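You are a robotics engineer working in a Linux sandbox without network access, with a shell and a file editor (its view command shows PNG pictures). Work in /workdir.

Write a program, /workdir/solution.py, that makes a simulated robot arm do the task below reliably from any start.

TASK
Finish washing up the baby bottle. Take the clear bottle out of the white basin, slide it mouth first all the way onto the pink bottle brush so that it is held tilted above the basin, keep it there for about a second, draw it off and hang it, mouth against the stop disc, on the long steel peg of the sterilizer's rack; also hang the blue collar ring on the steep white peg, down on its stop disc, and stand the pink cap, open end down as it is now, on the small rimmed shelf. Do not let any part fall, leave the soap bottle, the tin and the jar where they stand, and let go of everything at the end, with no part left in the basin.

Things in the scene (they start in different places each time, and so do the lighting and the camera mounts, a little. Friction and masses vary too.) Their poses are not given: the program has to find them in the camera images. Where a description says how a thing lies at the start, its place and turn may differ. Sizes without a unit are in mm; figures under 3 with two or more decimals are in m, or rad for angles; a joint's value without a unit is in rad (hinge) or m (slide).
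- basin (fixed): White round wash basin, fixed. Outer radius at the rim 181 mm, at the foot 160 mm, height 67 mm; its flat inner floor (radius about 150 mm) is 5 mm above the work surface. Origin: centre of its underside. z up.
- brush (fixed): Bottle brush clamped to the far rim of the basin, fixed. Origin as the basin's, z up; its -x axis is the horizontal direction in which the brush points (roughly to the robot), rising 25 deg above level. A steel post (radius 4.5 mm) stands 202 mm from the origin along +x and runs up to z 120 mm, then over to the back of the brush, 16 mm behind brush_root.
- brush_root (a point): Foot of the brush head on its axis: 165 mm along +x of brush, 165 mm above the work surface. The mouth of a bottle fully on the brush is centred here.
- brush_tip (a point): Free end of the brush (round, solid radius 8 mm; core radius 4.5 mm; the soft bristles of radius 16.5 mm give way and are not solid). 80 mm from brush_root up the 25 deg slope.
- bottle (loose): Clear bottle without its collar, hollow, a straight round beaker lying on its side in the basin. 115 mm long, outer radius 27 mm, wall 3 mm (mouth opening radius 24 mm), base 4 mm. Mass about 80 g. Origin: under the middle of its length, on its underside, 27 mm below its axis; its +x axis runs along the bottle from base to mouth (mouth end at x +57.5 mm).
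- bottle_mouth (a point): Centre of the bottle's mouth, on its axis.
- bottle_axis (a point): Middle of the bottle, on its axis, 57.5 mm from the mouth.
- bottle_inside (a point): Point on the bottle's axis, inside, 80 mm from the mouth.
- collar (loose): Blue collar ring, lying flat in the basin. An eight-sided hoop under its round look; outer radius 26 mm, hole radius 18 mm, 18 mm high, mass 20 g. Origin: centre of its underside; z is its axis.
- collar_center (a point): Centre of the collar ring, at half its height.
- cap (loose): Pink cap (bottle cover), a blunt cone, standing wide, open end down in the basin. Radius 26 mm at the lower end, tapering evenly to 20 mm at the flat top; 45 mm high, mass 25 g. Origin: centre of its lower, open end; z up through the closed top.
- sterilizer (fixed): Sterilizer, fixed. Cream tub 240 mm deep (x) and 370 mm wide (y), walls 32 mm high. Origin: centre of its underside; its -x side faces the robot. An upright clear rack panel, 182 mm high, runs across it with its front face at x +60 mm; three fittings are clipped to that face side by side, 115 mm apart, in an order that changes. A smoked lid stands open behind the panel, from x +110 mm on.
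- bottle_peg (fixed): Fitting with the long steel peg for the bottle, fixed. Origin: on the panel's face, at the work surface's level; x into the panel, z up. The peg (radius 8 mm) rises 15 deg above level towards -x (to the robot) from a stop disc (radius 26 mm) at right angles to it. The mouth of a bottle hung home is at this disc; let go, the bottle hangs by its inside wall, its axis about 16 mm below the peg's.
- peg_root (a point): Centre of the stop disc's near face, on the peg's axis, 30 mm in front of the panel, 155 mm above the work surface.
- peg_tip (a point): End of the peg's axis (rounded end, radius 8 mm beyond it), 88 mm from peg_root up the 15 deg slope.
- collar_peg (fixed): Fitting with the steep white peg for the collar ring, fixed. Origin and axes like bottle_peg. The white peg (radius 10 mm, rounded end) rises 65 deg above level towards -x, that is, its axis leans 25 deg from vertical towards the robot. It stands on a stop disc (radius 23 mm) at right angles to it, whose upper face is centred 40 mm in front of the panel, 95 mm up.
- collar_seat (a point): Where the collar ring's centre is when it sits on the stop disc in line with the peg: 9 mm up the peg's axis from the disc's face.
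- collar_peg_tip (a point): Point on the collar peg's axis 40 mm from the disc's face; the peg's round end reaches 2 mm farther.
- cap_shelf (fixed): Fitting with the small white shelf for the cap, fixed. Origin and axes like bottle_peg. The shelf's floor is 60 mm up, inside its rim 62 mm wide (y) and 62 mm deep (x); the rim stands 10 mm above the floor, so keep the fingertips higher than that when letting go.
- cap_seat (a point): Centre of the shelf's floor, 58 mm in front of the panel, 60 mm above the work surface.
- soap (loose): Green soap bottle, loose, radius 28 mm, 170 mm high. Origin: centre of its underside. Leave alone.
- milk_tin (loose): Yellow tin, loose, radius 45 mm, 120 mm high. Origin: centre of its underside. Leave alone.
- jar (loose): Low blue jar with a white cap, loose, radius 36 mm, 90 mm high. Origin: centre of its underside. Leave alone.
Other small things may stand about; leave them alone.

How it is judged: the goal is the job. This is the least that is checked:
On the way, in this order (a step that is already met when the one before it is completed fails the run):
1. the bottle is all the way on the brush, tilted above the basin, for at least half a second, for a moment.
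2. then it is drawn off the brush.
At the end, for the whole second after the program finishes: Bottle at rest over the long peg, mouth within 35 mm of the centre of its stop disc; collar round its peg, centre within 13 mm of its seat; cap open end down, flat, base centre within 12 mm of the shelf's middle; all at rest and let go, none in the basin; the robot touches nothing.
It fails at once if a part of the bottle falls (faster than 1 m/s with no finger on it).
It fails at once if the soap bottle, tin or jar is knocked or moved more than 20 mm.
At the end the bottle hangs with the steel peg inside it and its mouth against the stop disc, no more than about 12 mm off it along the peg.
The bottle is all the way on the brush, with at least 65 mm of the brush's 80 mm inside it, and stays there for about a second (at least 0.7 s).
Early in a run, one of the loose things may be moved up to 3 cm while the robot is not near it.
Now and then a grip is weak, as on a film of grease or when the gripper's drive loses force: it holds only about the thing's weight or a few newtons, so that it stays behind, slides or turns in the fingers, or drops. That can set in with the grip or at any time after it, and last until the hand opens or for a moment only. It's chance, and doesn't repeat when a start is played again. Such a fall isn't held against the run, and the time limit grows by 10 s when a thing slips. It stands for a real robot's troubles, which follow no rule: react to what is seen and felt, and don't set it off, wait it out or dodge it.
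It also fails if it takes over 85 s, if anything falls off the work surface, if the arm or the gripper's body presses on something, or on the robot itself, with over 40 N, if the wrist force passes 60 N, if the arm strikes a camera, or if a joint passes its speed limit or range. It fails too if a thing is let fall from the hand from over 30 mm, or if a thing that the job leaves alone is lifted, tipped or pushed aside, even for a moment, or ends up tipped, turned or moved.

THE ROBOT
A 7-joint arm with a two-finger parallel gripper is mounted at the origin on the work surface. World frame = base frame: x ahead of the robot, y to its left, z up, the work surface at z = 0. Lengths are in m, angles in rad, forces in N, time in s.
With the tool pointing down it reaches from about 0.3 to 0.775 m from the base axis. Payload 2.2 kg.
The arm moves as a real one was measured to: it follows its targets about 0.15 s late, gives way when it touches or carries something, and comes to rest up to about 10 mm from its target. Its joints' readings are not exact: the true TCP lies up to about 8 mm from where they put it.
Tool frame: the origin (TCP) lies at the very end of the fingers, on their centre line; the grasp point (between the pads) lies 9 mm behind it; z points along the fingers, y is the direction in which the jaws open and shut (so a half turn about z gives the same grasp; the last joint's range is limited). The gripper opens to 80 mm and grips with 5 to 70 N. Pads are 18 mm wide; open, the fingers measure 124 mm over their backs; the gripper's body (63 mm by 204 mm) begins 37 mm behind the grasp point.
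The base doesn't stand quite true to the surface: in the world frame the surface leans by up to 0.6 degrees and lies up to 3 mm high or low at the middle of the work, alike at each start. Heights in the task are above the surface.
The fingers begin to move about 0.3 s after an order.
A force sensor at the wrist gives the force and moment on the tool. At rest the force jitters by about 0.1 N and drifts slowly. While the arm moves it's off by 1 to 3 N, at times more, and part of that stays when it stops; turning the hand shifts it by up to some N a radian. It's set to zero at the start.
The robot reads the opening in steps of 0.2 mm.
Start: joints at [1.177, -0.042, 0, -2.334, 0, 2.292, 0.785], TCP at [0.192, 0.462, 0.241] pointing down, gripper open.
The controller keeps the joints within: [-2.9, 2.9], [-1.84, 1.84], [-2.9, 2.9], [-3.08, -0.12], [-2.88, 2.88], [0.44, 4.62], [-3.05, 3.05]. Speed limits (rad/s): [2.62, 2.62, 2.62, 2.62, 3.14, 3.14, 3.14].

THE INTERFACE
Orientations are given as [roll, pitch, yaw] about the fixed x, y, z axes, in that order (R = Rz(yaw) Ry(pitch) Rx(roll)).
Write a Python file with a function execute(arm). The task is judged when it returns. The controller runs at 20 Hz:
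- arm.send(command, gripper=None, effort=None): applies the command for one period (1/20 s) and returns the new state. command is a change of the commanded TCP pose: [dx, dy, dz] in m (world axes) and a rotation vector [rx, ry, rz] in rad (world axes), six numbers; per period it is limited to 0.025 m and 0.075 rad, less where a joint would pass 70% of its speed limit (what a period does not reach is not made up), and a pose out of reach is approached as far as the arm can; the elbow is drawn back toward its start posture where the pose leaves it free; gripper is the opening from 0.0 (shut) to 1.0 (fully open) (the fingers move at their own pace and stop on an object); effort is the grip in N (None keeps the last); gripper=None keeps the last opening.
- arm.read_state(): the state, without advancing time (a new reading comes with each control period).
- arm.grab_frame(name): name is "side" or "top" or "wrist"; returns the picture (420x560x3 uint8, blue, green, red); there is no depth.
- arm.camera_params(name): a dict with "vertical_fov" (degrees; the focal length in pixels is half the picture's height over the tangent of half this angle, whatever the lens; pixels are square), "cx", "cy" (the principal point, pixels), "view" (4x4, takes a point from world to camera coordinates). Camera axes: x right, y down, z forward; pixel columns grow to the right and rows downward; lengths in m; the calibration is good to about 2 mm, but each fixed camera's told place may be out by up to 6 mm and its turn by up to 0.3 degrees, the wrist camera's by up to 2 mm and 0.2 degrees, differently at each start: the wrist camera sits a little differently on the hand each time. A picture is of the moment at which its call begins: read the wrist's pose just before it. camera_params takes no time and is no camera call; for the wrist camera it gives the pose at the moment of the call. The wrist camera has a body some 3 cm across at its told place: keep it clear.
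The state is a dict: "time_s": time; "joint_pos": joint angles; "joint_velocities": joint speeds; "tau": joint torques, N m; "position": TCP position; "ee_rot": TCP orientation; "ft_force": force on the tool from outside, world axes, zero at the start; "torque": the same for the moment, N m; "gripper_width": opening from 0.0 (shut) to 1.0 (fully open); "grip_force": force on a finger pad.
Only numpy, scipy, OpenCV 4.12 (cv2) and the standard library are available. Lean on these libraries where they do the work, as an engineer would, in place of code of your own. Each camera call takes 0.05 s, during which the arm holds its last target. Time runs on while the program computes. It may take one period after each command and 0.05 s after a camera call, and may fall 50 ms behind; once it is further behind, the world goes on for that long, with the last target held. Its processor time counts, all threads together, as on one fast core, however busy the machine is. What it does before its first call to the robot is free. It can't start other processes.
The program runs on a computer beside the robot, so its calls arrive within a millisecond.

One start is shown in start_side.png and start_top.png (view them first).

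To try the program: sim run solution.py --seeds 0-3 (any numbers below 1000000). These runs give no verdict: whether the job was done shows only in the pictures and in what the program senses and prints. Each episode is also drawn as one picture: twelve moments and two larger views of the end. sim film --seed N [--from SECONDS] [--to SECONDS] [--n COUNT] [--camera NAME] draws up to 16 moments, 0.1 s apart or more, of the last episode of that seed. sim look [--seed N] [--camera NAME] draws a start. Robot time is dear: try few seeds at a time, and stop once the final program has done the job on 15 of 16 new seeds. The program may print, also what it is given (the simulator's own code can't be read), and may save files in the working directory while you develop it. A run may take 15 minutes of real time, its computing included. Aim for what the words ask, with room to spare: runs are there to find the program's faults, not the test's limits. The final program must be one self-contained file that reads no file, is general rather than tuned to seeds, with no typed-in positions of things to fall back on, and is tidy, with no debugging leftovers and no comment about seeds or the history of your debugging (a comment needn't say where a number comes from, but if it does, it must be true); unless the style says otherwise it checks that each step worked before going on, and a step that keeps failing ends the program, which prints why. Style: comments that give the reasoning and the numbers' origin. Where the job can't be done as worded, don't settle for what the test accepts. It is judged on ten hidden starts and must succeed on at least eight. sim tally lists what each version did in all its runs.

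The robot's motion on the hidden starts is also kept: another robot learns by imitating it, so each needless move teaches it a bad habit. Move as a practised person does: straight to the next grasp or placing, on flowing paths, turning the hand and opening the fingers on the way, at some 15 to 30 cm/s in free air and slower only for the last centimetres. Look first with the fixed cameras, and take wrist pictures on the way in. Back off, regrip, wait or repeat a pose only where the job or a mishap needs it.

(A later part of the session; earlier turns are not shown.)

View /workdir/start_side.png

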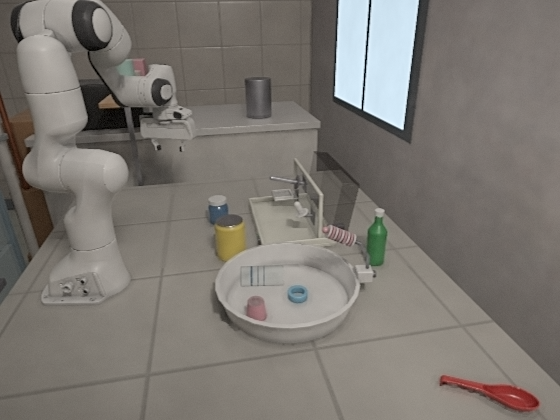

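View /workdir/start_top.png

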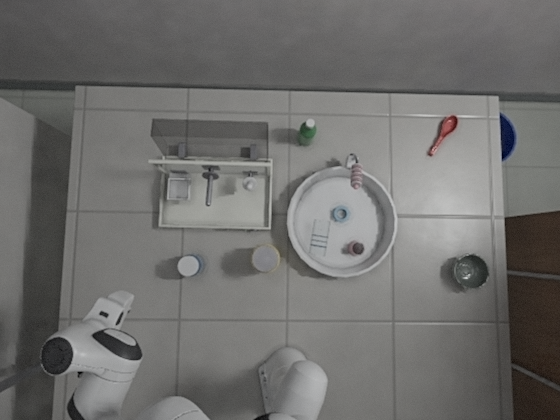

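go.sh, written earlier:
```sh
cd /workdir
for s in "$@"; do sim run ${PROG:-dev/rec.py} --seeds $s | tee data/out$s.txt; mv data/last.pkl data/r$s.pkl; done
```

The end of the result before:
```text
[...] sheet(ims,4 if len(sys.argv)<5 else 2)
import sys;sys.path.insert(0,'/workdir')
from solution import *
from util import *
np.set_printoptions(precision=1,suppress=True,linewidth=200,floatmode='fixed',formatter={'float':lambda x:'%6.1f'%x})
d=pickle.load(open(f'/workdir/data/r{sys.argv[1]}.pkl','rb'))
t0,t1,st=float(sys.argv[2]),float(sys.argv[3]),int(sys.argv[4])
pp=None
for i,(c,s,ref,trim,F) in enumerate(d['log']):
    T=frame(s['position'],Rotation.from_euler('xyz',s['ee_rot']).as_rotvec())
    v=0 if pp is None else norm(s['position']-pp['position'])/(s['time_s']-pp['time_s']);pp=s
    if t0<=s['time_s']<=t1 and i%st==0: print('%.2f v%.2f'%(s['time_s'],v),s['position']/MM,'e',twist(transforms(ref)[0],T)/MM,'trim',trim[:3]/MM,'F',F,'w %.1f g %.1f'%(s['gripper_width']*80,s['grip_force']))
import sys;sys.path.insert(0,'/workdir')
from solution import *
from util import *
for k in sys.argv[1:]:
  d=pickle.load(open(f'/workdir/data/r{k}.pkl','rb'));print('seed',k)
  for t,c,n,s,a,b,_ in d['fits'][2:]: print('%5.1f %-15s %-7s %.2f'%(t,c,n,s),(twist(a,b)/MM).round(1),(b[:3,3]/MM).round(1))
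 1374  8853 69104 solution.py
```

```bash
cd /workdir && cat -n solution.py | sed -n 279,374p
```

```bash
cd /workdir && cat -n solution.py | sed -n 620,1000p
```

```bash
cd /workdir && cat -n solution.py | sed -n 1000,1380p
```

```bash
cd /workdir && time bash dev/go.sh 1
```

```text
   279	
   280	    def fit(self, model, pose, doubt, reaches=(9, 6, 4, 3, 2), about=None):
   281	        """Robust least squares of the outlines onto the nearest edges, within `reaches` pixels.
   282	
   283	        `doubt` is the starting pose's standard deviation in shift and turn, along the axes and
   284	        about the origin of the frame `about`. Returns the pose and the share of outline on an edge.
   285	        """
   286	        about = frame(pose[:3, 3]) if about is None else about
   287	        stiffness = 1 / (np.square(doubt) + 1e-12)
   288	        total, start, support = np.zeros(6), pose, 0.0
   289	        for reach in reaches:
   290	            world, pixels, normals, colours = self.trace(model, pose)
   291	            if len(world) < 12:
   292	                return start, 0.0
   293	            steps = np.arange(-reach - 2, reach + 3)
   294	            at = pixels[:, None] + steps[:, None] * normals[:, None]
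   295	            profile = self.colour_at(at)
   296	            strength = contrast((profile[:, :-2] - profile[:, 2:]) / 2, colours) * self.usable_at(at[:, 1:-1])
   297	            left, mid, right, steps = strength[:, :-2], strength[:, 1:-1], strength[:, 2:], steps[2:-2]
   298	            peaks = np.where((mid > left) & (mid >= right), mid, 0)
   299	            best = np.arange(len(world)), np.argmax(peaks * np.exp(-(steps / reach) ** 2), axis=1)
   300	            bend = np.minimum(left[best] - 2 * mid[best] + right[best], -1e-6)
   301	            miss = steps[best[1]] + np.clip((left[best] - right[best]) / (2 * bend), -0.5, 0.5)
   302	            weight = np.clip(peaks[best] / (0.6 * FAINT) - 0.5, 0, 1)
   303	            gain = self.sensitivity(world, pixels, normals) @ about[:3, :3]
   304	            J = np.c_[gain, np.cross(apply(inv(about), world), gain)]
   305	            step = np.zeros(6)
   306	            for scale in (reach, reach / 2, reach / 3):
   307	                # Neighbouring points err alike, so each counts as a fifth of a 1-pixel measurement.
   308	                w = 0.2 * weight / (1 + ((miss - J @ step) / scale) ** 2) ** 2
   309	                step = np.linalg.solve(J.T @ (w[:, None] * J) + np.diag(stiffness),
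   310	                                       J.T @ (w * miss) - stiffness * total)
   311	            total += step
   312	            pose = about @ frame(total[:3], total[3:]) @ inv(about) @ start
   313	            support = np.mean(weight * (np.abs(miss - J @ step) < 2))
   314	        return pose, support
   315	
   316	
   317	# ---------------------------------------------------------------------------------------- scene
   318	
   319	def beads(points, radius):
   320	    return np.c_[points, np.full(len(points), radius * MM)]
   321	
   322	
   323	def rod(a, b, radius):
   324	    return beads(np.linspace(a, b, int(math.dist(a, b) / 9) + 2) * MM, radius)
   325	
   326	
   327	def shell(profile, margin, bead=4):
   328	    """Beads that fill out the surface of a cylinder or cone, and a margin round it."""
   329	    (r0, z0), (r1, z1) = profile
   330	    zs = np.linspace(z0 + bead, z1 - bead, int((z1 - z0) / 14) + 2)
   331	    rings = [ring(np.interp(z, (z0, z1), (r0, r1)) - bead, z, int(r0 * 0.6)) for z in zs]
   332	    return beads(np.vstack(rings), bead + margin)
   333	
   334	
   335	def fence(x, y, z, radius):
   336	    corners = [(-x, -y, z), (x, -y, z), (x, y, z), (-x, y, z)]
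   337	    return np.vstack([rod(corners[i - 1], corners[i], radius) for i in range(4)])
   338	
   339	
   340	def put(T, spheres):
   341	    return np.c_[apply(T, spheres[:, :3]), spheres[:, 3]]
   342	
   343	
   344	# Obstacles are clouds of spheres (x, y, z, radius), whose distance to the hand's boxes is exact.
   345	# The brush's clamp and the lid are judged from pictures. Bystanders get a margin, as they are only
   346	# seen from afar and must never be touched.
   347	BASIN_SOLID = np.vstack([beads(ring(r, z, 110), 3) for r, z in ((175, 64), (178, 64), (169, 46), (161, 22))])
   348	BRUSH_SOLID = np.vstack([put(BRUSH, rod((0, 0, 10), (0, 0, 62), 17)), put(BRUSH, rod((0, 0, -16), (0, 0, 80), 8)),
   349	                         rod((202, 0, 120), (180, 0, 158), 5), rod((202, 0, 80), (202, 0, 120), 5),
   350	                         rod((195, 0, 50), (195, 0, 65), 26)])
   351	RACK_SOLID = np.vstack([fence(116, 181, 28, 4), rod((120, -185, 200), (120, 185, 200), 10)]
   352	                       + [rod((65, -178, z), (65, 178, z), 6) for z in (178, 155, 130, 100, 70)])
   353	FITTING_SOLIDS = {"cap": fence(33, 33, 8, 2),
   354	                  "collar": np.vstack([rod((0, 0, 0), (0, 0, 32), 10), beads(ring(21, -2, 16), 2)]),
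   355	                  "bottle": np.vstack([rod((0, 0, -25), (0, 0, 88), 8), beads(ring(24, -2, 24), 2)])}
   356	SOLIDS = {name: shell(profile, 8 * (name in BYSTANDERS)) for name, profile in PROFILES.items()}
   357	
   358	TABLE_MIDDLE, TABLE_SPAN = (0.55, 0, 0), (0.3, 0.55)    # the part of the table that the arm reaches
   359	
   360	
   361	def middle(name, pose):
   362	    return apply(pose, BODIES[name].mean(0))
   363	
   364	
   365	def resting(name, rise):
   366	    """A part's pose on a floor at the origin, with its axis rising by an angle in degrees."""
   367	    pose = leaning((0, 0, 0), rise)
   368	    return frame(-middle(name, pose) * (1, 1, 0) - Z * apply(pose, BODIES[name])[:, 2].min()) @ pose
   369	
   370	
   371	# The ways a part can rest, the way it starts first. On its side, the cap dips by its taper.
   372	RESTS = {"cap": {"upright": resting("cap", 90), "on its side": resting("cap", -7.6), "upturned": resting("cap", -90)},
   373	         "collar": {"flat": resting("collar", 90), "on edge": resting("collar", 0)},
   374	         "bottle": {"on its side": resting("bottle", 0)}}
```

```text
   620	    T = np.tile(np.eye(4), (len(path), 1, 1))
   621	    turn = Rotation.from_rotvec(path[:, 3:] * (1, 1, 0)) * Rotation.from_rotvec(path[:, 3:] * Z)
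   622	    T[:, :3, :3], T[:, :3, 3] = turn.as_matrix(), path[:, :3]
   623	    return T @ FLIP
   624	
   625	
   626	def arm_shape(poses):
   627	    """Distance from shoulder to wrist, and the upper arm's forward lean, with the elbow up."""
   628	    down = poses[:, :3, 2]
   629	    wrist = poses[:, :3, 3] - 0.219 * down - 0.333 * Z
   630	    outward = wrist - np.sum(wrist * down, axis=1)[:, None] * down
   631	    wrist -= 0.088 * outward / norm(outward, axis=1)[:, None]
   632	    stretch = norm(wrist, axis=1)
   633	    # The elbow is 0.327 from the shoulder, 0.255 rad ahead of the upper arm, and 0.393 from the wrist.
   634	    opening = np.arccos(np.clip((0.327 ** 2 + stretch ** 2 - 0.393 ** 2) / (2 * 0.327 * stretch), -1, 1))
   635	    return stretch, np.arccos(wrist[:, 2] / stretch) - opening - 0.255
   636	
   637	
   638	def reachable(poses):
   639	    """Whether the elbow (0.72 m when straight) and the last joint (+-3.05) keep off their limits."""
   640	    stretch, _ = arm_shape(poses)
   641	    last_joint = np.arctan2(poses[:, 1, 3], poses[:, 0, 3]) + np.pi / 4 - coordinates(poses)[:, 5]
   642	    return (stretch > 0.25) & (stretch < 0.695) & (np.abs(last_joint) < 2.5)
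   643	
   644	
   645	def crowding(gap):
   646	    """Cost of a clearance: 10 when touching, 1 at 9 mm. A radian of turning the hand costs 0.5."""
   647	    return 10 * np.exp(-np.maximum(gap, -0.02) / (4 * MM))
   648	
   649	
   650	def outward_cost(poses):
   651	    """Pointing much more than 20 degrees outward lines up the wrist's joints and drops the forearm."""
   652	    outward = np.sum(poses[:, :2, 2] * poses[:, :2, 3], axis=1) / norm(poses[:, :2, 3], axis=1)
   653	    return np.where(outward < 0.7, 10 * np.maximum(outward - 0.34, 0), np.inf)
   654	
   655	
   656	# How each part is held and put down.
   657	#   heights: places along its axis for the grasp point, best first (the bottle's centre of mass is
   658	#            near 64; the collar is taken high, to keep the fingertips off the floor)
   659	#   leans:   degrees between the fingers and its axis; the steep ones serve a part that has toppled
   660	#   shorts:  how far the grasp point may stop short of the axis, to keep the hand above the rim
   661	#   slack:   degrees it may be askew on its fitting, to lean the hand away from the steel peg
   662	#   lead_in: length of the straight way in, along the fitting
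   663	#   sag:     how far below its peg's axis it is let go (the bottle hangs 16 below)
   664	Handling = namedtuple("Handling", "force heights leans shorts slack lead_in sag")
   665	HANDLING = {"cap": Handling(20, (33, 38), (*range(-30, 31, 6), -60, -50, 50, 60, -140, 140), [0], 3.5, 30, 0),
   666	            "collar": Handling(25, (14, 17), (*range(-15, 16, 5), -52, 52), [0], 6, 60, 0),
   667	            "bottle": Handling(40, (64, 54, 76), (-100, -90, -80, 80, 90, 100), (0, 4), 0, 120, 12)}
   668	Plan = namedtuple("Plan", "cost gap hold turn")
   669	
   670	
   671	def holds(name):
   672	    """Ways to hold a part: the tool's pose in the part's frame, and a cost."""
   673	    how = HANDLING[name]
   674	    for (rank, height), lean, short in itertools.product(enumerate(how.heights), how.leans, how.shorts):
   675	        askew = abs(lean) - 90 * (name == "bottle")
   676	        if name != "bottle" and askew > 45:
   677	            height = PROFILES[name][1][1] / 2 + 3 * rank
   678	        hold = frame(Z * height * MM, -Y * math.radians(lean)) @ FLIP @ frame(Z * (PAD - short * MM))
   679	        yield hold, 0.5 * rank + 0.1 * short + min((askew / (30 if name == "cap" else 12)) ** 2, 6)
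   680	
   681	
   682	@functools.cache
   683	def seatings(name, where):
   684	    """Poses in which a part may be put down, in the frame of the spot, and their costs."""
   685	    how = HANDLING[name]
   686	    if where == "fitting":
   687	        skews = sorted(set(itertools.product((-how.slack, 0, how.slack), repeat=2)))
   688	        spins = (0, 180) if name == "bottle" else (0, -12, 12, 180, 168, 192)
   689	        options = [(frame(-X * how.sag * MM, np.radians((*skew, 0))) @ frame(rotvec=Z * math.radians(spin)),
   690	                    0.4 * np.count_nonzero(skew) + 0.1 * (spin % 180 != 0)) for skew in skews for spin in spins]
   691	    else:
   692	        # To be gripped afresh: best the way it started, else a step on the way there.
   693	        rests = list(RESTS[name].values())[:2 if name == "cap" else 1]
   694	        options = [(frame(place, Z * heading) @ rest @ frame(rotvec=Z * spin), 20 * rank)
   695	                   for rank, rest in enumerate(rests) for spin in ((0,) if rest[2, 2] > 0.9 else (0, np.pi))
   696	                   for place in box((-50, 10), (-55, 0, 55), [0]) for heading in np.radians(range(0, 360, 30))]
   697	    return tuple(np.array(column) for column in zip(*options))
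   698	
   699	
   700	def choose_seating(scene, name, where, hold, others=None):
   701	    """The best way to put down a part held so: cost, clearance and pose in the spot's frame."""
   702	    seats, costs = seatings(name, where)
   703	    spot = scene.spot(name, where)
   704	    poses = spot @ seats @ hold
   705	    costs = costs + outward_cost(poses)
   706	    fine = reachable(poses) & (poses[:, 2, 2] < -0.45) & np.isfinite(costs)
   707	    if where == "fitting":
   708	        fine &= poses[:, :3, 2] @ scene.poses["rack"][:3, 0] > -0.5
   709	        fine &= name != "bottle" or reachable(scene.spot(name, "brush") @ seats @ hold)
   710	    else:
   711	        fine &= floor_clearance(poses, spot[2, 3]) > 0
   712	        for other in set(PARTS) - {name}:
   713	            apart = (spot @ seats @ np.r_[BODIES[name].mean(0), 1])[:, :3] - middle(other, scene.poses[other])
   714	            fine &= norm(apart, axis=1) > (0.095 if "bottle" in (name, other) else 0.065)
   715	    if not fine.any():
   716	        return np.inf, -np.inf, None
   717	    gaps = clearance(poses[fine], scene.obstacles([name, name + " fitting"], others))
   718	    costs = costs[fine] + crowding(gaps)
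   719	    return costs.min(), gaps[costs.argmin()], seats[fine][costs.argmin()]
   720	
   721	
   722	def lift_clearance(scene, name, poses, spheres):
   723	    """Clearance at each grasp and on the way straight up from it."""
   724	    gaps = np.minimum(clearance(poses, spheres), clearance(frame(Z * 0.04) @ poses, spheres))
   725	    # The floor's height is known better than anything else, so less room is needed there.
   726	    return np.minimum(gaps, floor_clearance(poses, scene.body(name)[:, 2].min()) + 6 * MM)
   727	
   728	
   729	def choose_grasp(scene, name, where, spin_now, others=None):
   730	    """The cheapest grasp of a part, counting room at both ends of its way and the hand's turning."""
   731	    turns = np.array([frame(rotvec=Z * a) for a in np.radians(np.arange(0, 360, 7.5))])
   732	    options = []
   733	    for hold, cost in holds(name):
   734	        picks = scene.poses[name] @ turns @ hold
   735	        fine = (picks[:, 2, 2] < -0.72) & (np.abs(picks[:, 2, 1]) < 0.15) & reachable(picks)
   736	        if not fine.any():
   737	            continue
   738	        seat_cost, seat_gap, seat = choose_seating(scene, name, where, hold, others)
   739	        if seat is None:
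   740	            continue
   741	        picks, spins = picks[fine], coordinates(picks[fine])[:, 5]
   742	        turning = np.abs(spins - spin_now) + np.abs(spins - coordinates(scene.spot(name, where) @ seat @ hold)[5])
   743	        costs = cost + seat_cost + 0.5 * turning + 5 * np.abs(picks[:, 2, 1]) + outward_cost(picks)
   744	        options += [Plan(c, seat_gap, hold, turn) for c, turn in zip(costs, turns[fine])]
   745	    # Clearance is the dear part: work it out in batches, cheapest first, while one might still win.
   746	    options.sort(key=lambda plan: plan.cost)
   747	    spheres = scene.obstacles([name, name + " fitting"] if scene.threaded(name, scene.poses[name]) else [name], others)
   748	    best = Plan(np.inf, -np.inf, None, None)
   749	    while options and options[0].cost < best.cost:
   750	        batch, options = options[:60], options[60:]
   751	        gaps = lift_clearance(scene, name, np.array([scene.poses[name] @ p.turn @ p.hold for p in batch]), spheres)
   752	        best = min([best] + [p._replace(cost=p.cost + crowding(g), gap=min(p.gap, g)) for p, g in zip(batch, gaps)],
   753	                   key=lambda plan: plan.cost)
   754	    return best
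   755	
   756	
   757	def choose_order(scene, spin_now):
   758	    """Cap, collar, bottle if there is room: a hung bottle is in the hand's way at the next fitting.
   759	
   760	    The bottle never goes first, as the rack is measured while carrying the small parts.
   761	    """
   762	    @functools.cache
   763	    def gap(name, done):
   764	        home = {n: scene.spot(n, "fitting") @ frame(-X * HANDLING[n].sag * MM) for n in done}
   765	        return choose_grasp(scene, name, "fitting", spin_now, home).gap
   766	
   767	    def room(order):
   768	        return min(gap(name, frozenset(order[:i])) for i, name in enumerate(order))
   769	
   770	    if room(PARTS) >= ROOMY:
   771	        return list(PARTS)
   772	    return list(max((o for o in itertools.permutations(PARTS) if o[0] != "bottle"), key=lambda o: round(room(o), 3)))
   773	
   774	
   775	FREE, NEAR, SLOW, TOUCH = 0.27, 0.14, 0.07, 0.025       # speeds, m/s
   776	TURN_SPEED = 1.1                # rad/s; the controller allows 1.5
   777	BLEND = 2.7                     # periods (one sigma) over which corners and speeds are rounded
   778	
   779	
   780	def trajectory(start, legs):
   781	    """One pose per period along straight legs (end pose, speed), and the period each leg ends in."""
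   782	    pad = round(2.5 * BLEND)
   783	    knots, times = [start], [pad]
   784	    for end, speed in legs:
   785	        change = end - knots[-1]
   786	        times.append(times[-1] + max(norm(change[:3]) / speed, norm(change[3:]) / TURN_SPEED, 1e-3) / DT)
   787	        knots.append(end)
   788	    ticks = np.arange(math.ceil(times[-1]) + pad + 1)
   789	    path = np.stack([np.interp(ticks, times, column) for column in np.transpose(knots)], 1)
   790	    return gaussian_filter1d(path, BLEND, axis=0, mode="nearest", radius=pad), [round(t) for t in times[1:]]
   791	
   792	
   793	def shifted(point, shift):
   794	    return point + np.r_[shift, 0, 0, 0]
   795	
   796	
   797	def roomiest(routes, spheres, held=None):
   798	    """Of some routes (lists of poses, from one start), the best for its length and clearance."""
   799	    def length(route):
   800	        return norm(np.diff(route, axis=0)[:, :3], axis=1).sum()
   801	
   802	    best, least = None, np.inf
   803	    for route in sorted(routes, key=length):
   804	        if 10 * length(route) > least:
   805	            break
   806	        samples = np.vstack([np.linspace(a, b, int(norm((b - a)[:3]) / 0.025 + norm((b - a)[3:]) / 0.2) + 2)[1:]
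   807	                             for a, b in zip(route, route[1:])])
   808	        poses = transforms(samples)
   809	        # Rounded corners stray by a centimetre, so a route wants three times a grasp's room. The
   810	        # upper arm should not lean back: on coming upright again, the shoulder would swing round.
   811	        cost = (10 * length(route) + crowding(clearance(poses, spheres, held) / 3).max()
   812	                + 15 * np.maximum(-arm_shape(poses)[1], 0).mean())
   813	        if cost < least:
   814	            best, least = route, cost
   815	    return best
   816	
   817	
   818	def crossing(start, end, spheres, held=None):
   819	    """Legs from one hovering pose to another: an arc round the base, arched over what is between."""
   820	    share = np.linspace(0, 1, 7)
   821	    arc = start + np.outer(share, end - start)
   822	    radius = np.interp(share, (0, 1), (norm(start[:2]), norm(end[:2])))
   823	    bearing = np.interp(share, (0, 1), (math.atan2(start[1], start[0]), math.atan2(end[1], end[0])))
   824	    arch = np.minimum(1, 1.5 * np.sin(np.pi * share))
   825	    routes = []
   826	    for rise, bulge in itertools.product((0, 0.025, 0.05, 0.09), (0, 0.04, 0.08, -0.04)):
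   827	        route = arc.copy()
   828	        route[:, :2] = (radius + bulge * arch)[:, None] * np.c_[np.cos(bearing), np.sin(bearing)]
   829	        route[:, 2] += rise * arch
   830	        routes.append(route)
   831	    # Ease off on the last stretch, as the way turns a corner there.
   832	    return list(zip(roomiest(routes, spheres, held)[1:], [FREE] * 5 + [0.75 * FREE]))
   833	
   834	
   835	def way_up(scene, point, spheres, held=None):
   836	    """Two poses over a grasp: straight above it, then at hovering height, out from under the brush."""
   837	    above = shifted(point, Z * 0.045)
   838	    routes = [[above, shifted(point, Z * 0.125 - scene.poses["basin"][:3, 0] * back)] for back in (0, 0.03, 0.06, 0.09)]
   839	    return roomiest(routes, spheres, held)
   840	
   841	
   842	def way_out(scene, point, spheres, held=None):
   843	    """A hovering pose in front of the rack, above a pose at a fitting and away from the steel peg."""
   844	    rack = scene.poses["rack"][:3, :3]
   845	    rise = max(0.03, 0.19 - point[2])
   846	    shifts = itertools.product((0, -0.02, -0.04), (0, -0.025, 0.025), [rise])
   847	    return roomiest([[point, shifted(point, rack @ shift)] for shift in shifts], spheres, held)[1]
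   848	
   849	
   850	# --------------------------------------------------------------------------------------- motion
   851	
   852	# Franka's modified Denavit-Hartenberg table: a, d, alpha.
   853	LINKS = [frame(rotvec=X * alpha * np.pi / 2) @ frame((a, 0, d)) for a, d, alpha in
   854	         ((0, .333, 0), (0, 0, -1), (0, .316, 1), (.0825, 0, 1), (-.0825, .384, -1), (0, 0, 1), (.088, 0, 1))]
   855	# A model that matches logged moves and torques: springs and dampers at the joints and at the flange
   856	# (shift, turn) pull the arm to its target, after a delay, against dry friction and its inertia.
   857	STIFFNESS = (40, 30, 50, 25, 35, 25, 10), (750, 15)
   858	DAMPING = (4, 6, 5, 5, 3, 2, 1), (37, 2)
   859	INERTIA = (0.5, 1.2, 0.3, 0.1, 0.1, 0.05, 0.05), (4.5, 0)
   860	FRICTION = np.array([1.15, 1.55, 1.0, 0.68, 0.92, 0.84, 0.39])
   861	DELAY = 0.067
   862	ELBOW_PULL = 0.65 * np.array([0, 1, 1, 1, 1, 1, 0])         # per second, towards the start posture
   863	JOINT_SPEED = 0.5 * np.array([2.62] * 4 + [3.14] * 3)       # the controller cuts off at 70% of the limits
   864	BUMP = 10.0                     # well above the force sensor's error in motion, well below the limits
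   865	CONTACT = 3.0                   # can be told from that error during a slow approach
   866	
   867	
   868	def jacobians(joints):
   869	    """Jacobians of the TCP and of the flange, which lies 112 mm behind it."""
   870	    steps = (link @ frame(rotvec=Z * q) for link, q in zip(LINKS, joints))
   871	    links = np.array(list(itertools.accumulate(steps, np.matmul)))
   872	    axes, origins = links[:, :3, 2], links[:, :3, 3]
   873	    flange = origins[-1] + 0.107 * axes[-1]
   874	    return [np.vstack([np.cross(axes, point - origins).T, axes.T]) for point in (flange + 0.112 * axes[-1], flange)]
   875	
   876	
   877	def in_joint_space(coefficients, J):
   878	    at_joints, at_flange = coefficients
   879	    return np.diag(at_joints) + J.T @ (np.repeat(at_flange, 3)[:, None] * J)
   880	
   881	
   882	def tool_pose(state):
   883	    return frame(state["position"], Rotation.from_euler("xyz", state["ee_rot"]).as_rotvec())
   884	
   885	
   886	class Pilot:
   887	    """Keeps the tool on a timed path, and watches the wrist force and the grip meanwhile."""
   888	
   889	    def __init__(self, arm):
   890	        self.arm = arm
   891	        self.state = arm.read_state()
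   892	        self.posture = self.state["joint_pos"]
   893	        self.sent = self.pose()
   894	        self.path, self.index = coordinates(self.sent)[None], 0
   895	        self.rate, self.behind = 1.0, 0.0
   896	        self.trim, self.play = np.zeros(6), np.zeros(7)
   897	        self.rest_force = np.zeros(3)
   898	        self.finger_order = {}
   899	        self.held_width = None
   900	
   901	    def pose(self):
   902	        return tool_pose(self.state)
   903	
   904	    def width(self):
   905	        return self.state["gripper_width"] * FULL_OPENING
   906	
   907	    def force(self):
   908	        return self.state["ft_force"] - self.rest_force
   909	
   910	    def end(self):
   911	        return len(self.path) - 1
   912	
   913	    def here(self, ahead=0.0):
   914	        """The path's pose now, or some periods ahead."""
   915	        i, share = divmod(np.clip(self.index + ahead, 0, self.end()), 1)
   916	        return self.path[int(i)] * (1 - share) + self.path[min(int(i) + 1, self.end())] * share
   917	
   918	    def way_back(self, distance):
   919	        """The pose that the path passed this far from here."""
   920	        past = self.path[int(self.index)::-1]
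   921	        far = norm(past[:, :3] - self.state["position"], axis=1) > distance
   922	        return past[far.argmax() if far.any() else -1]
   923	
   924	    def fingers(self, opening, force=None):
   925	        self.finger_order = {"gripper": opening / FULL_OPENING, "effort": force}
   926	        self.held_width = None
   927	
   928	    def start(self, legs):
   929	        self.path, marks = trajectory(self.here(), legs)
   930	        self.index = 0
   931	        self.state = self.arm.read_state()
   932	        return marks
   933	
   934	    def steer(self, goal, by):
   935	        """Bend the rest of the path towards a new end, the change being complete at period `by`."""
   936	        change = goal - self.path[-1]
   937	        periods = max(by - self.index, 8, norm(change[:3]) / (0.08 * DT))
   938	        self.path = np.vstack([self.path] + [self.path[-1]] * (math.ceil(self.index + periods) - self.end()))
   939	        u = np.clip((np.arange(len(self.path)) - self.index) / periods, 0, 1)
   940	        self.path += np.outer(u * u * (3 - 2 * u), change)
   941	
   942	    def halt(self, at_once):
   943	        """End the path: where the tool is, or after braking."""
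   944	        if at_once:
   945	            self.path = np.r_[self.state["position"], self.here()[3:]][None]
   946	        else:
   947	            self.path = np.array([self.here(k * self.rate) for k in np.cumsum([0, .85, .7, .55, .4, .25, .1, 0])])
   948	        self.index = 0
   949	
   950	    def lead(self):
   951	        """The path's pose one delay from now, and how far ahead of it the target must be to get there."""
   952	        before, pose, after = transforms([self.here(k + self.rate * DELAY / DT) for k in (-1, 0, 1)])
   953	        back, ahead = twist(before, pose), twist(pose, after)
   954	        joints = self.state["joint_pos"] + 0.15 * self.state["joint_velocities"]
   955	        J, at_flange = jacobians(joints)
   956	        solve = J.T @ inv(J @ J.T + 1e-4 * np.eye(6))
   957	        speed, acceleration = solve @ (ahead + back) / (2 * DT), solve @ (ahead - back) / DT ** 2
   958	        # Where the wrist's joints line up they must turn fast; go slower rather than be cut short.
   959	        self.rate += 0.5 * (1 / np.clip(np.max(np.abs(speed) / JOINT_SPEED), 1, 4) - self.rate)
   960	        speed = speed * self.rate + (np.eye(7) - solve @ J) @ (ELBOW_PULL * (self.posture - joints))
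   961	        # Friction is turned round over 9 mrad of a joint's travel, so that it does not chatter.
   962	        self.play = np.clip(self.play + speed * DT / 0.0045, -1, 1)
   963	        torque = (in_joint_space(DAMPING, at_flange) @ speed + FRICTION * self.play
   964	                  + in_joint_space(INERTIA, at_flange) @ acceleration * self.rate ** 2)
   965	        return pose, J @ np.linalg.solve(in_joint_space(STIFFNESS, at_flange), torque)
   966	
   967	    def tick(self):
   968	        """One control period."""
   969	        error = twist(self.pose(), transforms(self.here())[0])
   970	        # Trim off steady errors, such as sag, mostly while going slowly.
   971	        self.trim += 1.2 * DT * error / (1 + (norm((self.here(1) - self.here())[:3]) / DT / 0.1) ** 2)
   972	        # A picture holds the target for a period; make that up over the next two.
   973	        self.behind = min(self.behind + (self.arm.read_state()["time_s"] - self.state["time_s"]) / DT, 1)
   974	        self.index = min(self.index + self.rate + min(self.behind, 0.5), self.end())
   975	        self.behind = max(self.behind - 0.5, 0)
   976	
   977	        pose, lead = self.lead()
   978	        step = twist(self.sent, moved(pose, lead + self.trim + 0.15 * error))
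   979	        step /= max(1, norm(step[:3]) / 0.025, norm(step[3:]) / 0.075)
   980	        self.sent = moved(self.sent, step)
   981	        self.state = self.arm.send(step, **self.finger_order)
   982	        self.finger_order = {}
   983	        if self.held_width is not None and self.width() < self.held_width - 10 * MM:
   984	            self.held_width = None
   985	            raise Lost("it slipped out of the fingers")
   986	
   987	    def run(self, until=math.inf, feel=None):
   988	        """Follow the path to a period, or its end. With `feel`, stop at a push against that way."""
   989	        while self.index < min(until, self.end()):
   990	            self.tick()
   991	            if norm(self.force()) > BUMP:
   992	                raise Blocked("it ran into something")
   993	            if feel is None:
   994	                # The sensor's zero wanders as the hand moves and turns; follow it over a second or so.
   995	                self.rest_force += 0.06 * self.force() / max(1, norm(self.force()) / CONTACT)
   996	            elif -self.force() @ feel > CONTACT:
   997	                return True
   998	        return False
   999	
  1000	    def wait(self, seconds, done=lambda: False):
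```

```text
  1000	    def wait(self, seconds, done=lambda: False):
  1001	        for _ in range(round(seconds / DT)):
  1002	            if done():
  1003	                break
  1004	            self.tick()
  1005	
  1006	    def view(self, camera):
  1007	        """A picture; in the wrist camera's, the fingers are masked."""
  1008	        params, state = self.arm.camera_params(camera), self.arm.read_state()
  1009	        view = View(params, self.arm.grab_frame(camera), tool_pose(state))
  1010	        if camera == "wrist":
  1011	            gap = state["gripper_width"] * FULL_OPENING / MM / 2
  1012	            for side in (-1, 1):
  1013	                finger = np.vstack([box((-11, 11), (side * (gap - 1), side * (gap + 16)), (1, -18)),
  1014	                                    box((-13, 13), (side * gap, side * (gap + 26)), (-35, -50))])
  1015	                view.hide(apply(view.tool, finger), 5)
  1016	        return view
  1017	
  1018	
  1019	# ------------------------------------------------------------------------------------------ job
  1020	
  1021	ATTEMPTS = 5
  1022	ON_BRUSH, OFF_BRUSH = -3, 130   # the mouth's distance from the brush's root; its tip ends at 88
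  1023	
  1024	
  1025	def between_pads(held):
  1026	    """A part's pose in the tool frame once the jaws have centred and squared it."""
  1027	    lean = math.atan2(held[0, 2], -held[2, 2])
  1028	    return frame(held[:3, 3] * (1, 0, 1)) @ FLIP @ frame(rotvec=Y * lean)
  1029	
  1030	
  1031	class Job:
  1032	    def __init__(self, arm):
  1033	        self.pilot = Pilot(arm)
  1034	        self.scene = Scene(self.pilot.view("top"), self.pilot.view("side"))
  1035	        self.todo = choose_order(self.scene, self.pilot.here()[5])
  1036	        self.leaving = []       # legs that take the hand clear of where it is; the next move starts with them
  1037	        self.held = None        # the pose in the tool frame of the part in hand, which is todo[0]
  1038	        self.missing = None     # where todo[0] was last seen, if it is lost
  1039	        self.placed = None      # the part just put away, to be checked as the hand leaves it
  1040	        self.washed = False
  1041	
  1042	    def say(self, text):
  1043	        print(f"{self.pilot.state['time_s']:5.1f} s  {text}")
  1044	
  1045	    def run(self):
  1046	        mishaps = Counter()
  1047	        while self.todo or self.placed:
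  1048	            try:
  1049	                self.next_step()
  1050	            except Mishap as mishap:
  1051	                name = self.todo[0] if self.todo else self.placed
  1052	                self.say(f"{name}: {mishap}")
  1053	                mishaps[name] += 1
  1054	                if mishaps[name] == ATTEMPTS:
  1055	                    raise GiveUp(f"the {name} went wrong {ATTEMPTS} times; last, {mishap}") from None
  1056	                self.recover(name, mishap)
  1057	        self.say("all done")
  1058	
  1059	    def next_step(self):
  1060	        if not self.todo:
  1061	            self.pilot.start(self.leaving)
  1062	            self.leaving = []
  1063	            self.pilot.run()
  1064	            return self.check_placed()
  1065	        name = self.todo[0]
  1066	        if self.missing is not None:
  1067	            return self.search(name)
  1068	        if self.held is None:
  1069	            return self.pick(name)
  1070	        if choose_seating(self.scene, name, "fitting", inv(self.held))[1] < TOO_TIGHT:
  1071	            self.say(f"{name}: setting it down for a better grip")
  1072	            return self.place(name, "basin")
  1073	        if name == "bottle" and not self.washed:
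  1074	            return self.wash()
  1075	        return self.place(name, "fitting")
  1076	
  1077	    def recover(self, name, mishap):
  1078	        """Stop, and note what the next step must do about a mishap."""
  1079	        pilot, blocked = self.pilot, isinstance(mishap, Blocked)
  1080	        self.leaving = [(pilot.way_back(0.04), SLOW)] if blocked else []
  1081	        if isinstance(mishap, Lost):
  1082	            if self.held is not None:
  1083	                self.scene.poses[name] = pilot.pose() @ self.held
  1084	            self.held, self.missing = None, self.scene.poses[name]
  1085	        width, pilot.held_width = pilot.held_width, None
  1086	        pilot.halt(at_once=blocked)
  1087	        pilot.wait(0.4)
  1088	        pilot.held_width = width
  1089	        if self.held is None:
  1090	            pilot.fingers(OPENING)
  1091	
  1092	    def set_off(self, hover, legs, name=None):
  1093	        """Start one flowing move: away from here, across to `hover` and on along `legs`.
  1094	
  1095	        Returns the periods at which it has left, reaches `hover` and ends each leg.
  1096	        """
  1097	        start = self.leaving[-1][0] if self.leaving else self.pilot.here()
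  1098	        held = None if self.held is None else box_round(name, self.held)
  1099	        marks = self.pilot.start(self.leaving + crossing(start, hover, self.scene.obstacles([name]), held) + legs)
  1100	        left = marks[0] if self.leaving else 0
  1101	        self.leaving = []
  1102	        return left, *marks[-len(legs) - 1:]
  1103	
  1104	    # ---- taking a part
  1105	
  1106	    def plan_grasp(self, name):
  1107	        """A grasp that takes a part to its fitting or, failing that, to the basin for a better one."""
  1108	        for where in ("fitting", "basin"):
  1109	            plan = choose_grasp(self.scene, name, where, self.pilot.here()[5])
  1110	            if plan.gap >= TOO_TIGHT:
  1111	                return plan
  1112	        raise GiveUp(f"the hand has no room to take the {name} as it lies")
  1113	
  1114	    def pick(self, name):
  1115	        pilot, scene = self.pilot, self.scene
  1116	        plan = self.plan_grasp(name)
  1117	
  1118	        def grasp():
  1119	            return coordinates(scene.poses[name] @ plan.turn @ plan.hold)
  1120	
  1121	        above, hover = way_up(scene, grasp(), scene.obstacles([name]))
  1122	        left, at_hover, at_above, _ = self.set_off(hover, [(above, NEAR), (grasp(), SLOW)])
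  1123	        pilot.fingers(OPENING)
  1124	        if self.placed:
  1125	            pilot.run(left + 2)
  1126	            self.check_placed()
  1127	        pilot.run(at_hover - 1)
  1128	        self.survey(name)
  1129	        gap = lift_clearance(scene, name, transforms(grasp()), scene.obstacles([name]))[0]
  1130	        if gap < min(plan.gap - 2 * MM, ROOMY / 2) and self.plan_grasp(name).gap > gap + 2 * MM:
  1131	            raise Mishap("it is not quite where it was; another grasp has more room")
  1132	        pilot.steer(grasp(), at_above)
  1133	        pilot.run(at_above - 2)
  1134	        scene.refine_part(pilot.view("wrist"), name, 9 * MM)
  1135	        pilot.steer(grasp(), pilot.end() - 5)
  1136	        # The fingers start 0.3 s after the order, just as the hand arrives.
  1137	        pilot.run(pilot.end() - 7)
  1138	        self.grip(name, plan)
  1139	
  1140	    def survey(self, name):
  1141	        """Refine the part to be taken and its surroundings from one wrist picture, a little each period."""
  1142	        pilot, scene = self.pilot, self.scene
  1143	        view = pilot.view("wrist")
  1144	        station = scene.station_at(scene.poses[name][:3, 3])
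  1145	        scene.refine_station(view, station)
  1146	        # Someone may have moved it by 30 mm.
  1147	        if not scene.refine_part(view, name, 48 * MM):
  1148	            raise Lost("it is not where it was")
  1149	        if name == "bottle" and not scene.threaded(name, scene.poses[name]):
  1150	            if mouth_walls(view, end_for_end(scene.poses[name])) > mouth_walls(view, scene.poses[name]) + 0.02:
  1151	                scene.poses[name] = end_for_end(scene.poses[name])
  1152	                raise Mishap("its mouth is at the other end")
  1153	        for other in self.todo[1:]:
  1154	            if scene.station_at(scene.poses[other][:3, 3]) == station:
  1155	                pilot.run(pilot.index + 0.1)
  1156	                scene.refine_part(view, other, 36 * MM)
  1157	
  1158	    def grip(self, name, plan):
  1159	        pilot, scene, force = self.pilot, self.scene, HANDLING[name].force
  1160	        pilot.fingers(0, force)
  1161	        pilot.run()
  1162	        scene.recheck_bystanders(pilot.view("top"))
  1163	        pilot.wait(1.0, lambda: pilot.state["grip_force"] > 0.7 * force)
  1164	        if not 36 * MM < pilot.width() < 60 * MM:
  1165	            raise Lost("the fingers missed it")
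  1166	        pilot.held_width = pilot.width()
  1167	        self.held = between_pads(inv(pilot.pose()) @ scene.poses[name] @ plan.turn)
  1168	        if not scene.threaded(name, scene.poses[name]):
  1169	            above, hover = way_up(scene, pilot.here(), scene.obstacles([name]), box_round(name, self.held))
  1170	            self.leaving = [(above, NEAR), (hover, FREE)]
  1171	
  1172	    def look_in_hand(self, view, name):
  1173	        """Measure how the part sits between the fingers, then mask it in the picture."""
  1174	        pads = view.tool @ frame(-Z * PAD)
  1175	
  1176	        def fitted(pose, pitch):
  1177	            return view.fit(LOOKS[name], pose, (0.003, 0.002, 0.002, 0.005, pitch, 0.005), (16, 10, 6, 4, 3), pads)
  1178	
  1179	        # A silhouette shows a long part's pitch well, and a squat one's hardly at all.
  1180	        pose, support = fitted(view.tool @ self.held, 0.04 if name == "bottle" else 0.012)
  1181	        if support < SEEN[name] + 0.05:
  1182	            # In a weak grip it can only slide along the pads and swing about them.
  1183	            swung = [pads @ frame(rotvec=Y * a) @ inv(pads) @ view.tool @ self.held for a in np.arange(-6, 7) * 0.15]
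  1184	            slid = [view.slide(LOOKS[name], T, 16 * MM, axes=(pads[:3, 0], pads[:3, 2])) for T in swung]
  1185	            others = [fitted(T, 0.08) for T, _ in sorted(slid, key=lambda s: -s[1])[:4]]
  1186	            best = max(others, key=lambda f: f[1])
  1187	            if best[1] > support + 0.1:
  1188	                pose, support = best
  1189	        if support >= SEEN[name]:
  1190	            held, self.held = self.held, inv(view.tool) @ pose
  1191	            if angle(held[:3, 2], self.held[:3, 2]) > 0.12 or norm((held - self.held)[:3, 3]) > 8 * MM:
  1192	                raise Mishap("it has shifted in the fingers")
  1193	        view.hide(apply(view.tool @ self.held, BODIES[name]), 8)
  1194	
  1195	    # ---- washing and putting down
  1196	
  1197	    def wash(self):
  1198	        pilot, scene = self.pilot, self.scene
  1199	        spin = frame(rotvec=Z * np.pi * (self.held[2, 0] > 0))      # the hand stays on top
  1200	
  1201	        def at(mouth):
  1202	            return coordinates(scene.spot("bottle", "brush") @ frame(Z * mouth * MM) @ spin @ inv(self.held))
  1203	
  1204	        def look():
  1205	            view = pilot.view("wrist")
  1206	            scene.hide_brush(view)
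  1207	            self.look_in_hand(view, "bottle")
  1208	            return view
  1209	
  1210	        if scene.threaded("bottle", pilot.pose() @ self.held) == "brush":
  1211	            pilot.start([(at(ON_BRUSH), SLOW)])
  1212	        else:
  1213	            self.leaving = self.leaving[:1]
  1214	            left, lined_up, _, _ = self.set_off(at(OFF_BRUSH), [(at(15), NEAR), (at(ON_BRUSH), SLOW)], "bottle")
  1215	            pilot.run(left + 1)
  1216	            look()
  1217	            pilot.steer(at(ON_BRUSH), lined_up)
  1218	            pilot.run(lined_up - 3)
  1219	            scene.refine_station(look(), "basin")
  1220	            pilot.steer(at(ON_BRUSH), lined_up + 5)
  1221	        pilot.run()
  1222	        # With the gentle stop before and start after, this makes about a second.
  1223	        pilot.wait(0.6)
  1224	        look()
  1225	        mouth = (inv(scene.spot("bottle", "brush")) @ pilot.pose() @ self.held)[:3, 3]
  1226	        if norm(mouth) > 10 * MM:
  1227	            raise Mishap("it is not all the way on the brush")
  1228	        self.washed = True
  1229	        self.say(f"bottle: washed, {80 - mouth[2] / MM:.0f} mm onto the brush")
  1230	
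  1231	    def place(self, name, where):
  1232	        """Put the held part down on its "fitting", or in the "basin" to be gripped afresh."""
  1233	        pilot, scene, how = self.pilot, self.scene, HANDLING[name]
  1234	        _, gap, seat = choose_seating(scene, name, where, inv(self.held))
  1235	        if gap < TOO_TIGHT:
  1236	            raise GiveUp(f"there is no room to put the {name} down as it sits in the fingers")
  1237	        lead_in, sag = (how.lead_in, how.sag) if where == "fitting" else (45, 0)
  1238	
  1239	        def at(distance):
  1240	            """The tool's pose with the part this far out; the bottle goes on coaxially and sinks on the way."""
  1241	            out = frame(np.array((sag * np.clip(distance / 50 - 0.2, 0, 1), 0, distance)) * MM)
  1242	            return coordinates(scene.spot(name, where) @ out @ seat @ inv(self.held))
  1243	
  1244	        # It ends beyond the stop, to be ended by touch.
  1245	        last_legs = [(at(8), SLOW), (at(-10), TOUCH)]
  1246	        threaded = scene.threaded(name, pilot.pose() @ self.held)
  1247	        if threaded == where:
  1248	            at_near = pilot.start(last_legs)[0]
  1249	        else:
  1250	            if threaded:
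  1251	                spot = scene.spot(name, threaded)
  1252	                out = OFF_BRUSH * MM - (inv(spot) @ pilot.pose() @ self.held)[2, 3]
  1253	                self.leaving = [(shifted(pilot.here(), spot[:3, 2] * out), NEAR)]
  1254	            spheres, held = scene.obstacles([name]), box_round(name, self.held)
  1255	            if where == "basin":
  1256	                hover, legs = way_up(scene, at(0), spheres, held)[1], [(at(lead_in), NEAR)]
  1257	            elif name == "bottle":
  1258	                hover, legs = at(lead_in + 20), [(at(lead_in), NEAR), (at(60), NEAR), (at(20), NEAR)]
  1259	            else:
  1260	                hover, legs = way_out(scene, at(lead_in), spheres, held), [(at(lead_in), NEAR)]
  1261	            left, at_hover, lined_up, *_, at_near, _ = self.set_off(hover, legs + last_legs, name)
  1262	            for look_at, done_by in ((left + 1, at_hover), (at_hover - 2, lined_up), (lined_up - 1, at_near - 2)):
  1263	                pilot.run(look_at)
  1264	                view = pilot.view("wrist")
  1265	                self.look_in_hand(view, name)
  1266	                # The held bottle fills the picture, and its peg leaves 16 mm of play anyway.
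  1267	                if look_at > left + 1 and name != "bottle":
  1268	                    seen = scene.refine_station(view, "rack" if where == "fitting" else "basin")
  1269	                    if not seen and where == "fitting" and look_at < at_hover:
  1270	                        raise Mishap("the rack is not to be seen")
  1271	                pilot.steer(at(-10), done_by)
  1272	        self.touch_down(name, where, at_near, seat)
  1273	        self.let_go(name, where)
  1274	
  1275	    def touch_down(self, name, where, at_near, seat):
  1276	        pilot, spot = self.pilot, self.scene.spot(name, where)
  1277	        pilot.run(at_near - 3)
  1278	        pilot.run(feel=-spot[:3, 2])
  1279	        # Stopped this early, it stands on the shelf's rim or has caught on the peg.
  1280	        if where == "fitting" and (inv(spot) @ pilot.pose() @ self.held - seat)[2, 3] > 7 * MM:
  1281	            raise Blocked("it stopped short of its seat")
  1282	        pilot.halt(at_once=True)
  1283	
  1284	    def let_go(self, name, where):
  1285	        pilot, scene = self.pilot, self.scene
  1286	        scene.poses[name] = pilot.pose() @ self.held
  1287	        width = pilot.width()
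  1288	        pilot.fingers(OPENING)
  1289	        pilot.wait(1.5, lambda: pilot.width() > width + 4 * MM)
  1290	        if pilot.width() <= width + 4 * MM:
  1291	            raise GiveUp("the fingers do not open")
  1292	        self.held = None
  1293	        if where == "fitting":
  1294	            self.placed = self.todo.pop(0)
  1295	            clear = shifted(pilot.here(), -pilot.pose()[:3, 2] * 0.05)
  1296	            self.leaving = [(clear, NEAR), (way_out(scene, clear, scene.obstacles()), FREE)]
  1297	        else:
  1298	            self.missing = scene.poses[name]
  1299	
  1300	    def check_placed(self):
  1301	        """Look back at the part just put away; if it is not home, it goes back on the list."""
  1302	        scene, name = self.scene, self.placed
  1303	        view = self.pilot.view("wrist")
  1304	        scene.refine_station(view, "rack")
  1305	        spot = scene.spot(name, "fitting")
  1306	        # Let go, the collar and the bottle settle against their pegs.
  1307	        rest = spot @ frame(-X * {"cap": 0, "collar": 6, "bottle": 16}[name] * MM)
  1308	        pose, _ = view.slide(LOOKS[name], rest, 8 * MM, axes=(spot[:3, 1], spot[:3, 2 if name == "bottle" else 0]))
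  1309	        pose, support = view.fit(LOOKS[name], pose, (0.003, 0.003, 0.002, 0.02, 0.02, 0.02), (12, 8, 5, 3, 2), pose)
  1310	        off = (inv(rest) @ pose)[:3, 3]
  1311	        self.placed = None
  1312	        if support < SEEN[name] - 0.1 or norm(off) > 10 * MM:
  1313	            self.todo.insert(0, name)
  1314	            raise Lost("it is not on its seat")
  1315	        scene.poses[name] = pose
  1316	        self.say(f"{name}: in place")
  1317	
  1318	    # ---- finding a lost part
  1319	
  1320	    def search(self, name):
  1321	        """Look down where the part was last seen; if it is not there, ask the overhead camera."""
  1322	        pilot, scene, last = self.pilot, self.scene, self.missing
  1323	        near, perches = middle(name, last), []
  1324	        for where in ("fitting", "brush")[:1 + (name == "bottle")]:
  1325	            spot = scene.spot(name, where)
  1326	            if norm((inv(spot) @ last)[:3, 3]) < 0.1:
  1327	                hang, depths = (16, range(-20, 61, 8)) if name == "bottle" else (0, (0, 10, 20))
  1328	                perches += [spot @ frame(np.array((-hang, 0, depth)) * MM) for depth in depths]
  1329	        if perches:
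  1330	            self.look_from(shifted(pilot.here(), -pilot.pose()[:3, 2] * 0.06) if pilot.here()[2] < near[2] + 0.04 else pilot.here(), False)
  1331	        else:
  1332	            self.look_from(self.viewpoint(near), True)
  1333	        found = scene.identify(pilot.view("wrist"), name, near, perches)
  1334	        if not found:
  1335	            bearing = math.atan2(near[1], near[0])
  1336	            aside = bearing + (0.8 if bearing < 0.1 else -0.8)
  1337	            self.look_from(np.array([0.52 * math.cos(aside), 0.52 * math.sin(aside), 0.28, 0, 0, aside + np.pi / 4]), True)
  1338	            for place in scene.find_fallen(name, pilot.view("top"), near):
  1339	                if found or not 0.3 < norm(place[:2]) < 0.78:
  1340	                    continue
  1341	                self.look_from(self.viewpoint(place), True)
  1342	                view = pilot.view("wrist")
  1343	                scene.refine_station(view, scene.station_at(place))
  1344	                found = scene.identify(view, name, place, [])
  1345	        if not found:
  1346	            raise GiveUp(f"the {name} is nowhere to be found within reach")
  1347	        self.missing = None
  1348	        self.say(f"{name}: found")
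  1349	
  1350	    def viewpoint(self, place):
  1351	        """An upright pose of the hand from which the wrist camera shows a place on the table."""
  1352	        spins = self.pilot.here()[5] + np.array([0, -0.6, 0.6, -1.2, 1.2])
  1353	        views = np.array([(place[0] - back * math.cos(spin), place[1] - back * math.sin(spin), height, 0, 0, spin)
  1354	                          for height, back in ((0.15, 0.01), (0.19, 0.0), (0.24, -0.01)) for spin in spins])
  1355	        poses = transforms(views)
  1356	        gaps = clearance(poses, self.scene.obstacles(self.todo[:1]))
  1357	        return views[np.argmax(np.minimum(gaps, 0.025) + reachable(poses))]
  1358	
  1359	    def look_from(self, point, crossing_over):
  1360	        pilot = self.pilot
  1361	        if not crossing_over:
  1362	            pilot.start([(point, NEAR)])
  1363	        else:
  1364	            if pilot.here()[2] < 0.1:
  1365	                self.leaving = [(shifted(pilot.here(), Z * 0.06), NEAR)]
  1366	            self.set_off(point, [], self.todo[0])
  1367	        pilot.run()
  1368	
  1369	
  1370	def execute(arm):
  1371	    try:
  1372	        Job(arm).run()
  1373	    except GiveUp as reason:
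  1374	        print(f"Stopped: {reason}.")
```

```text
seed 1: ran (35.11 s, 0.96 s of it while the program computed)
  peaks (forces smoothed over 0.04 s; joint_speed as a share of its limit): {'wrist_N': 7.66, 'joint_speed': 0.51}
  printed:
          touch cap [-0.5 -0.4  2.4] [-0.9 -0.7  4. ]
     11.3 s  cap: in place
          touch collar [-0.4 -0.3 -1.2] [-1.9 -1.   3.8]
     20.1 s  collar: in place
     27.1 s  bottle: washed, 83 mm onto the brush
          touch bottle [-13.3  -0.6  -1.4] [-3.6 -1.4  0.9]
     33.7 s  bottle: in place
     33.7 s  all done
seed 1 drawn, picture: /workdir/pics/film_32_1.png
1 run

real	0m45.043s
user	0m0.040s
sys	0m0.010s
```

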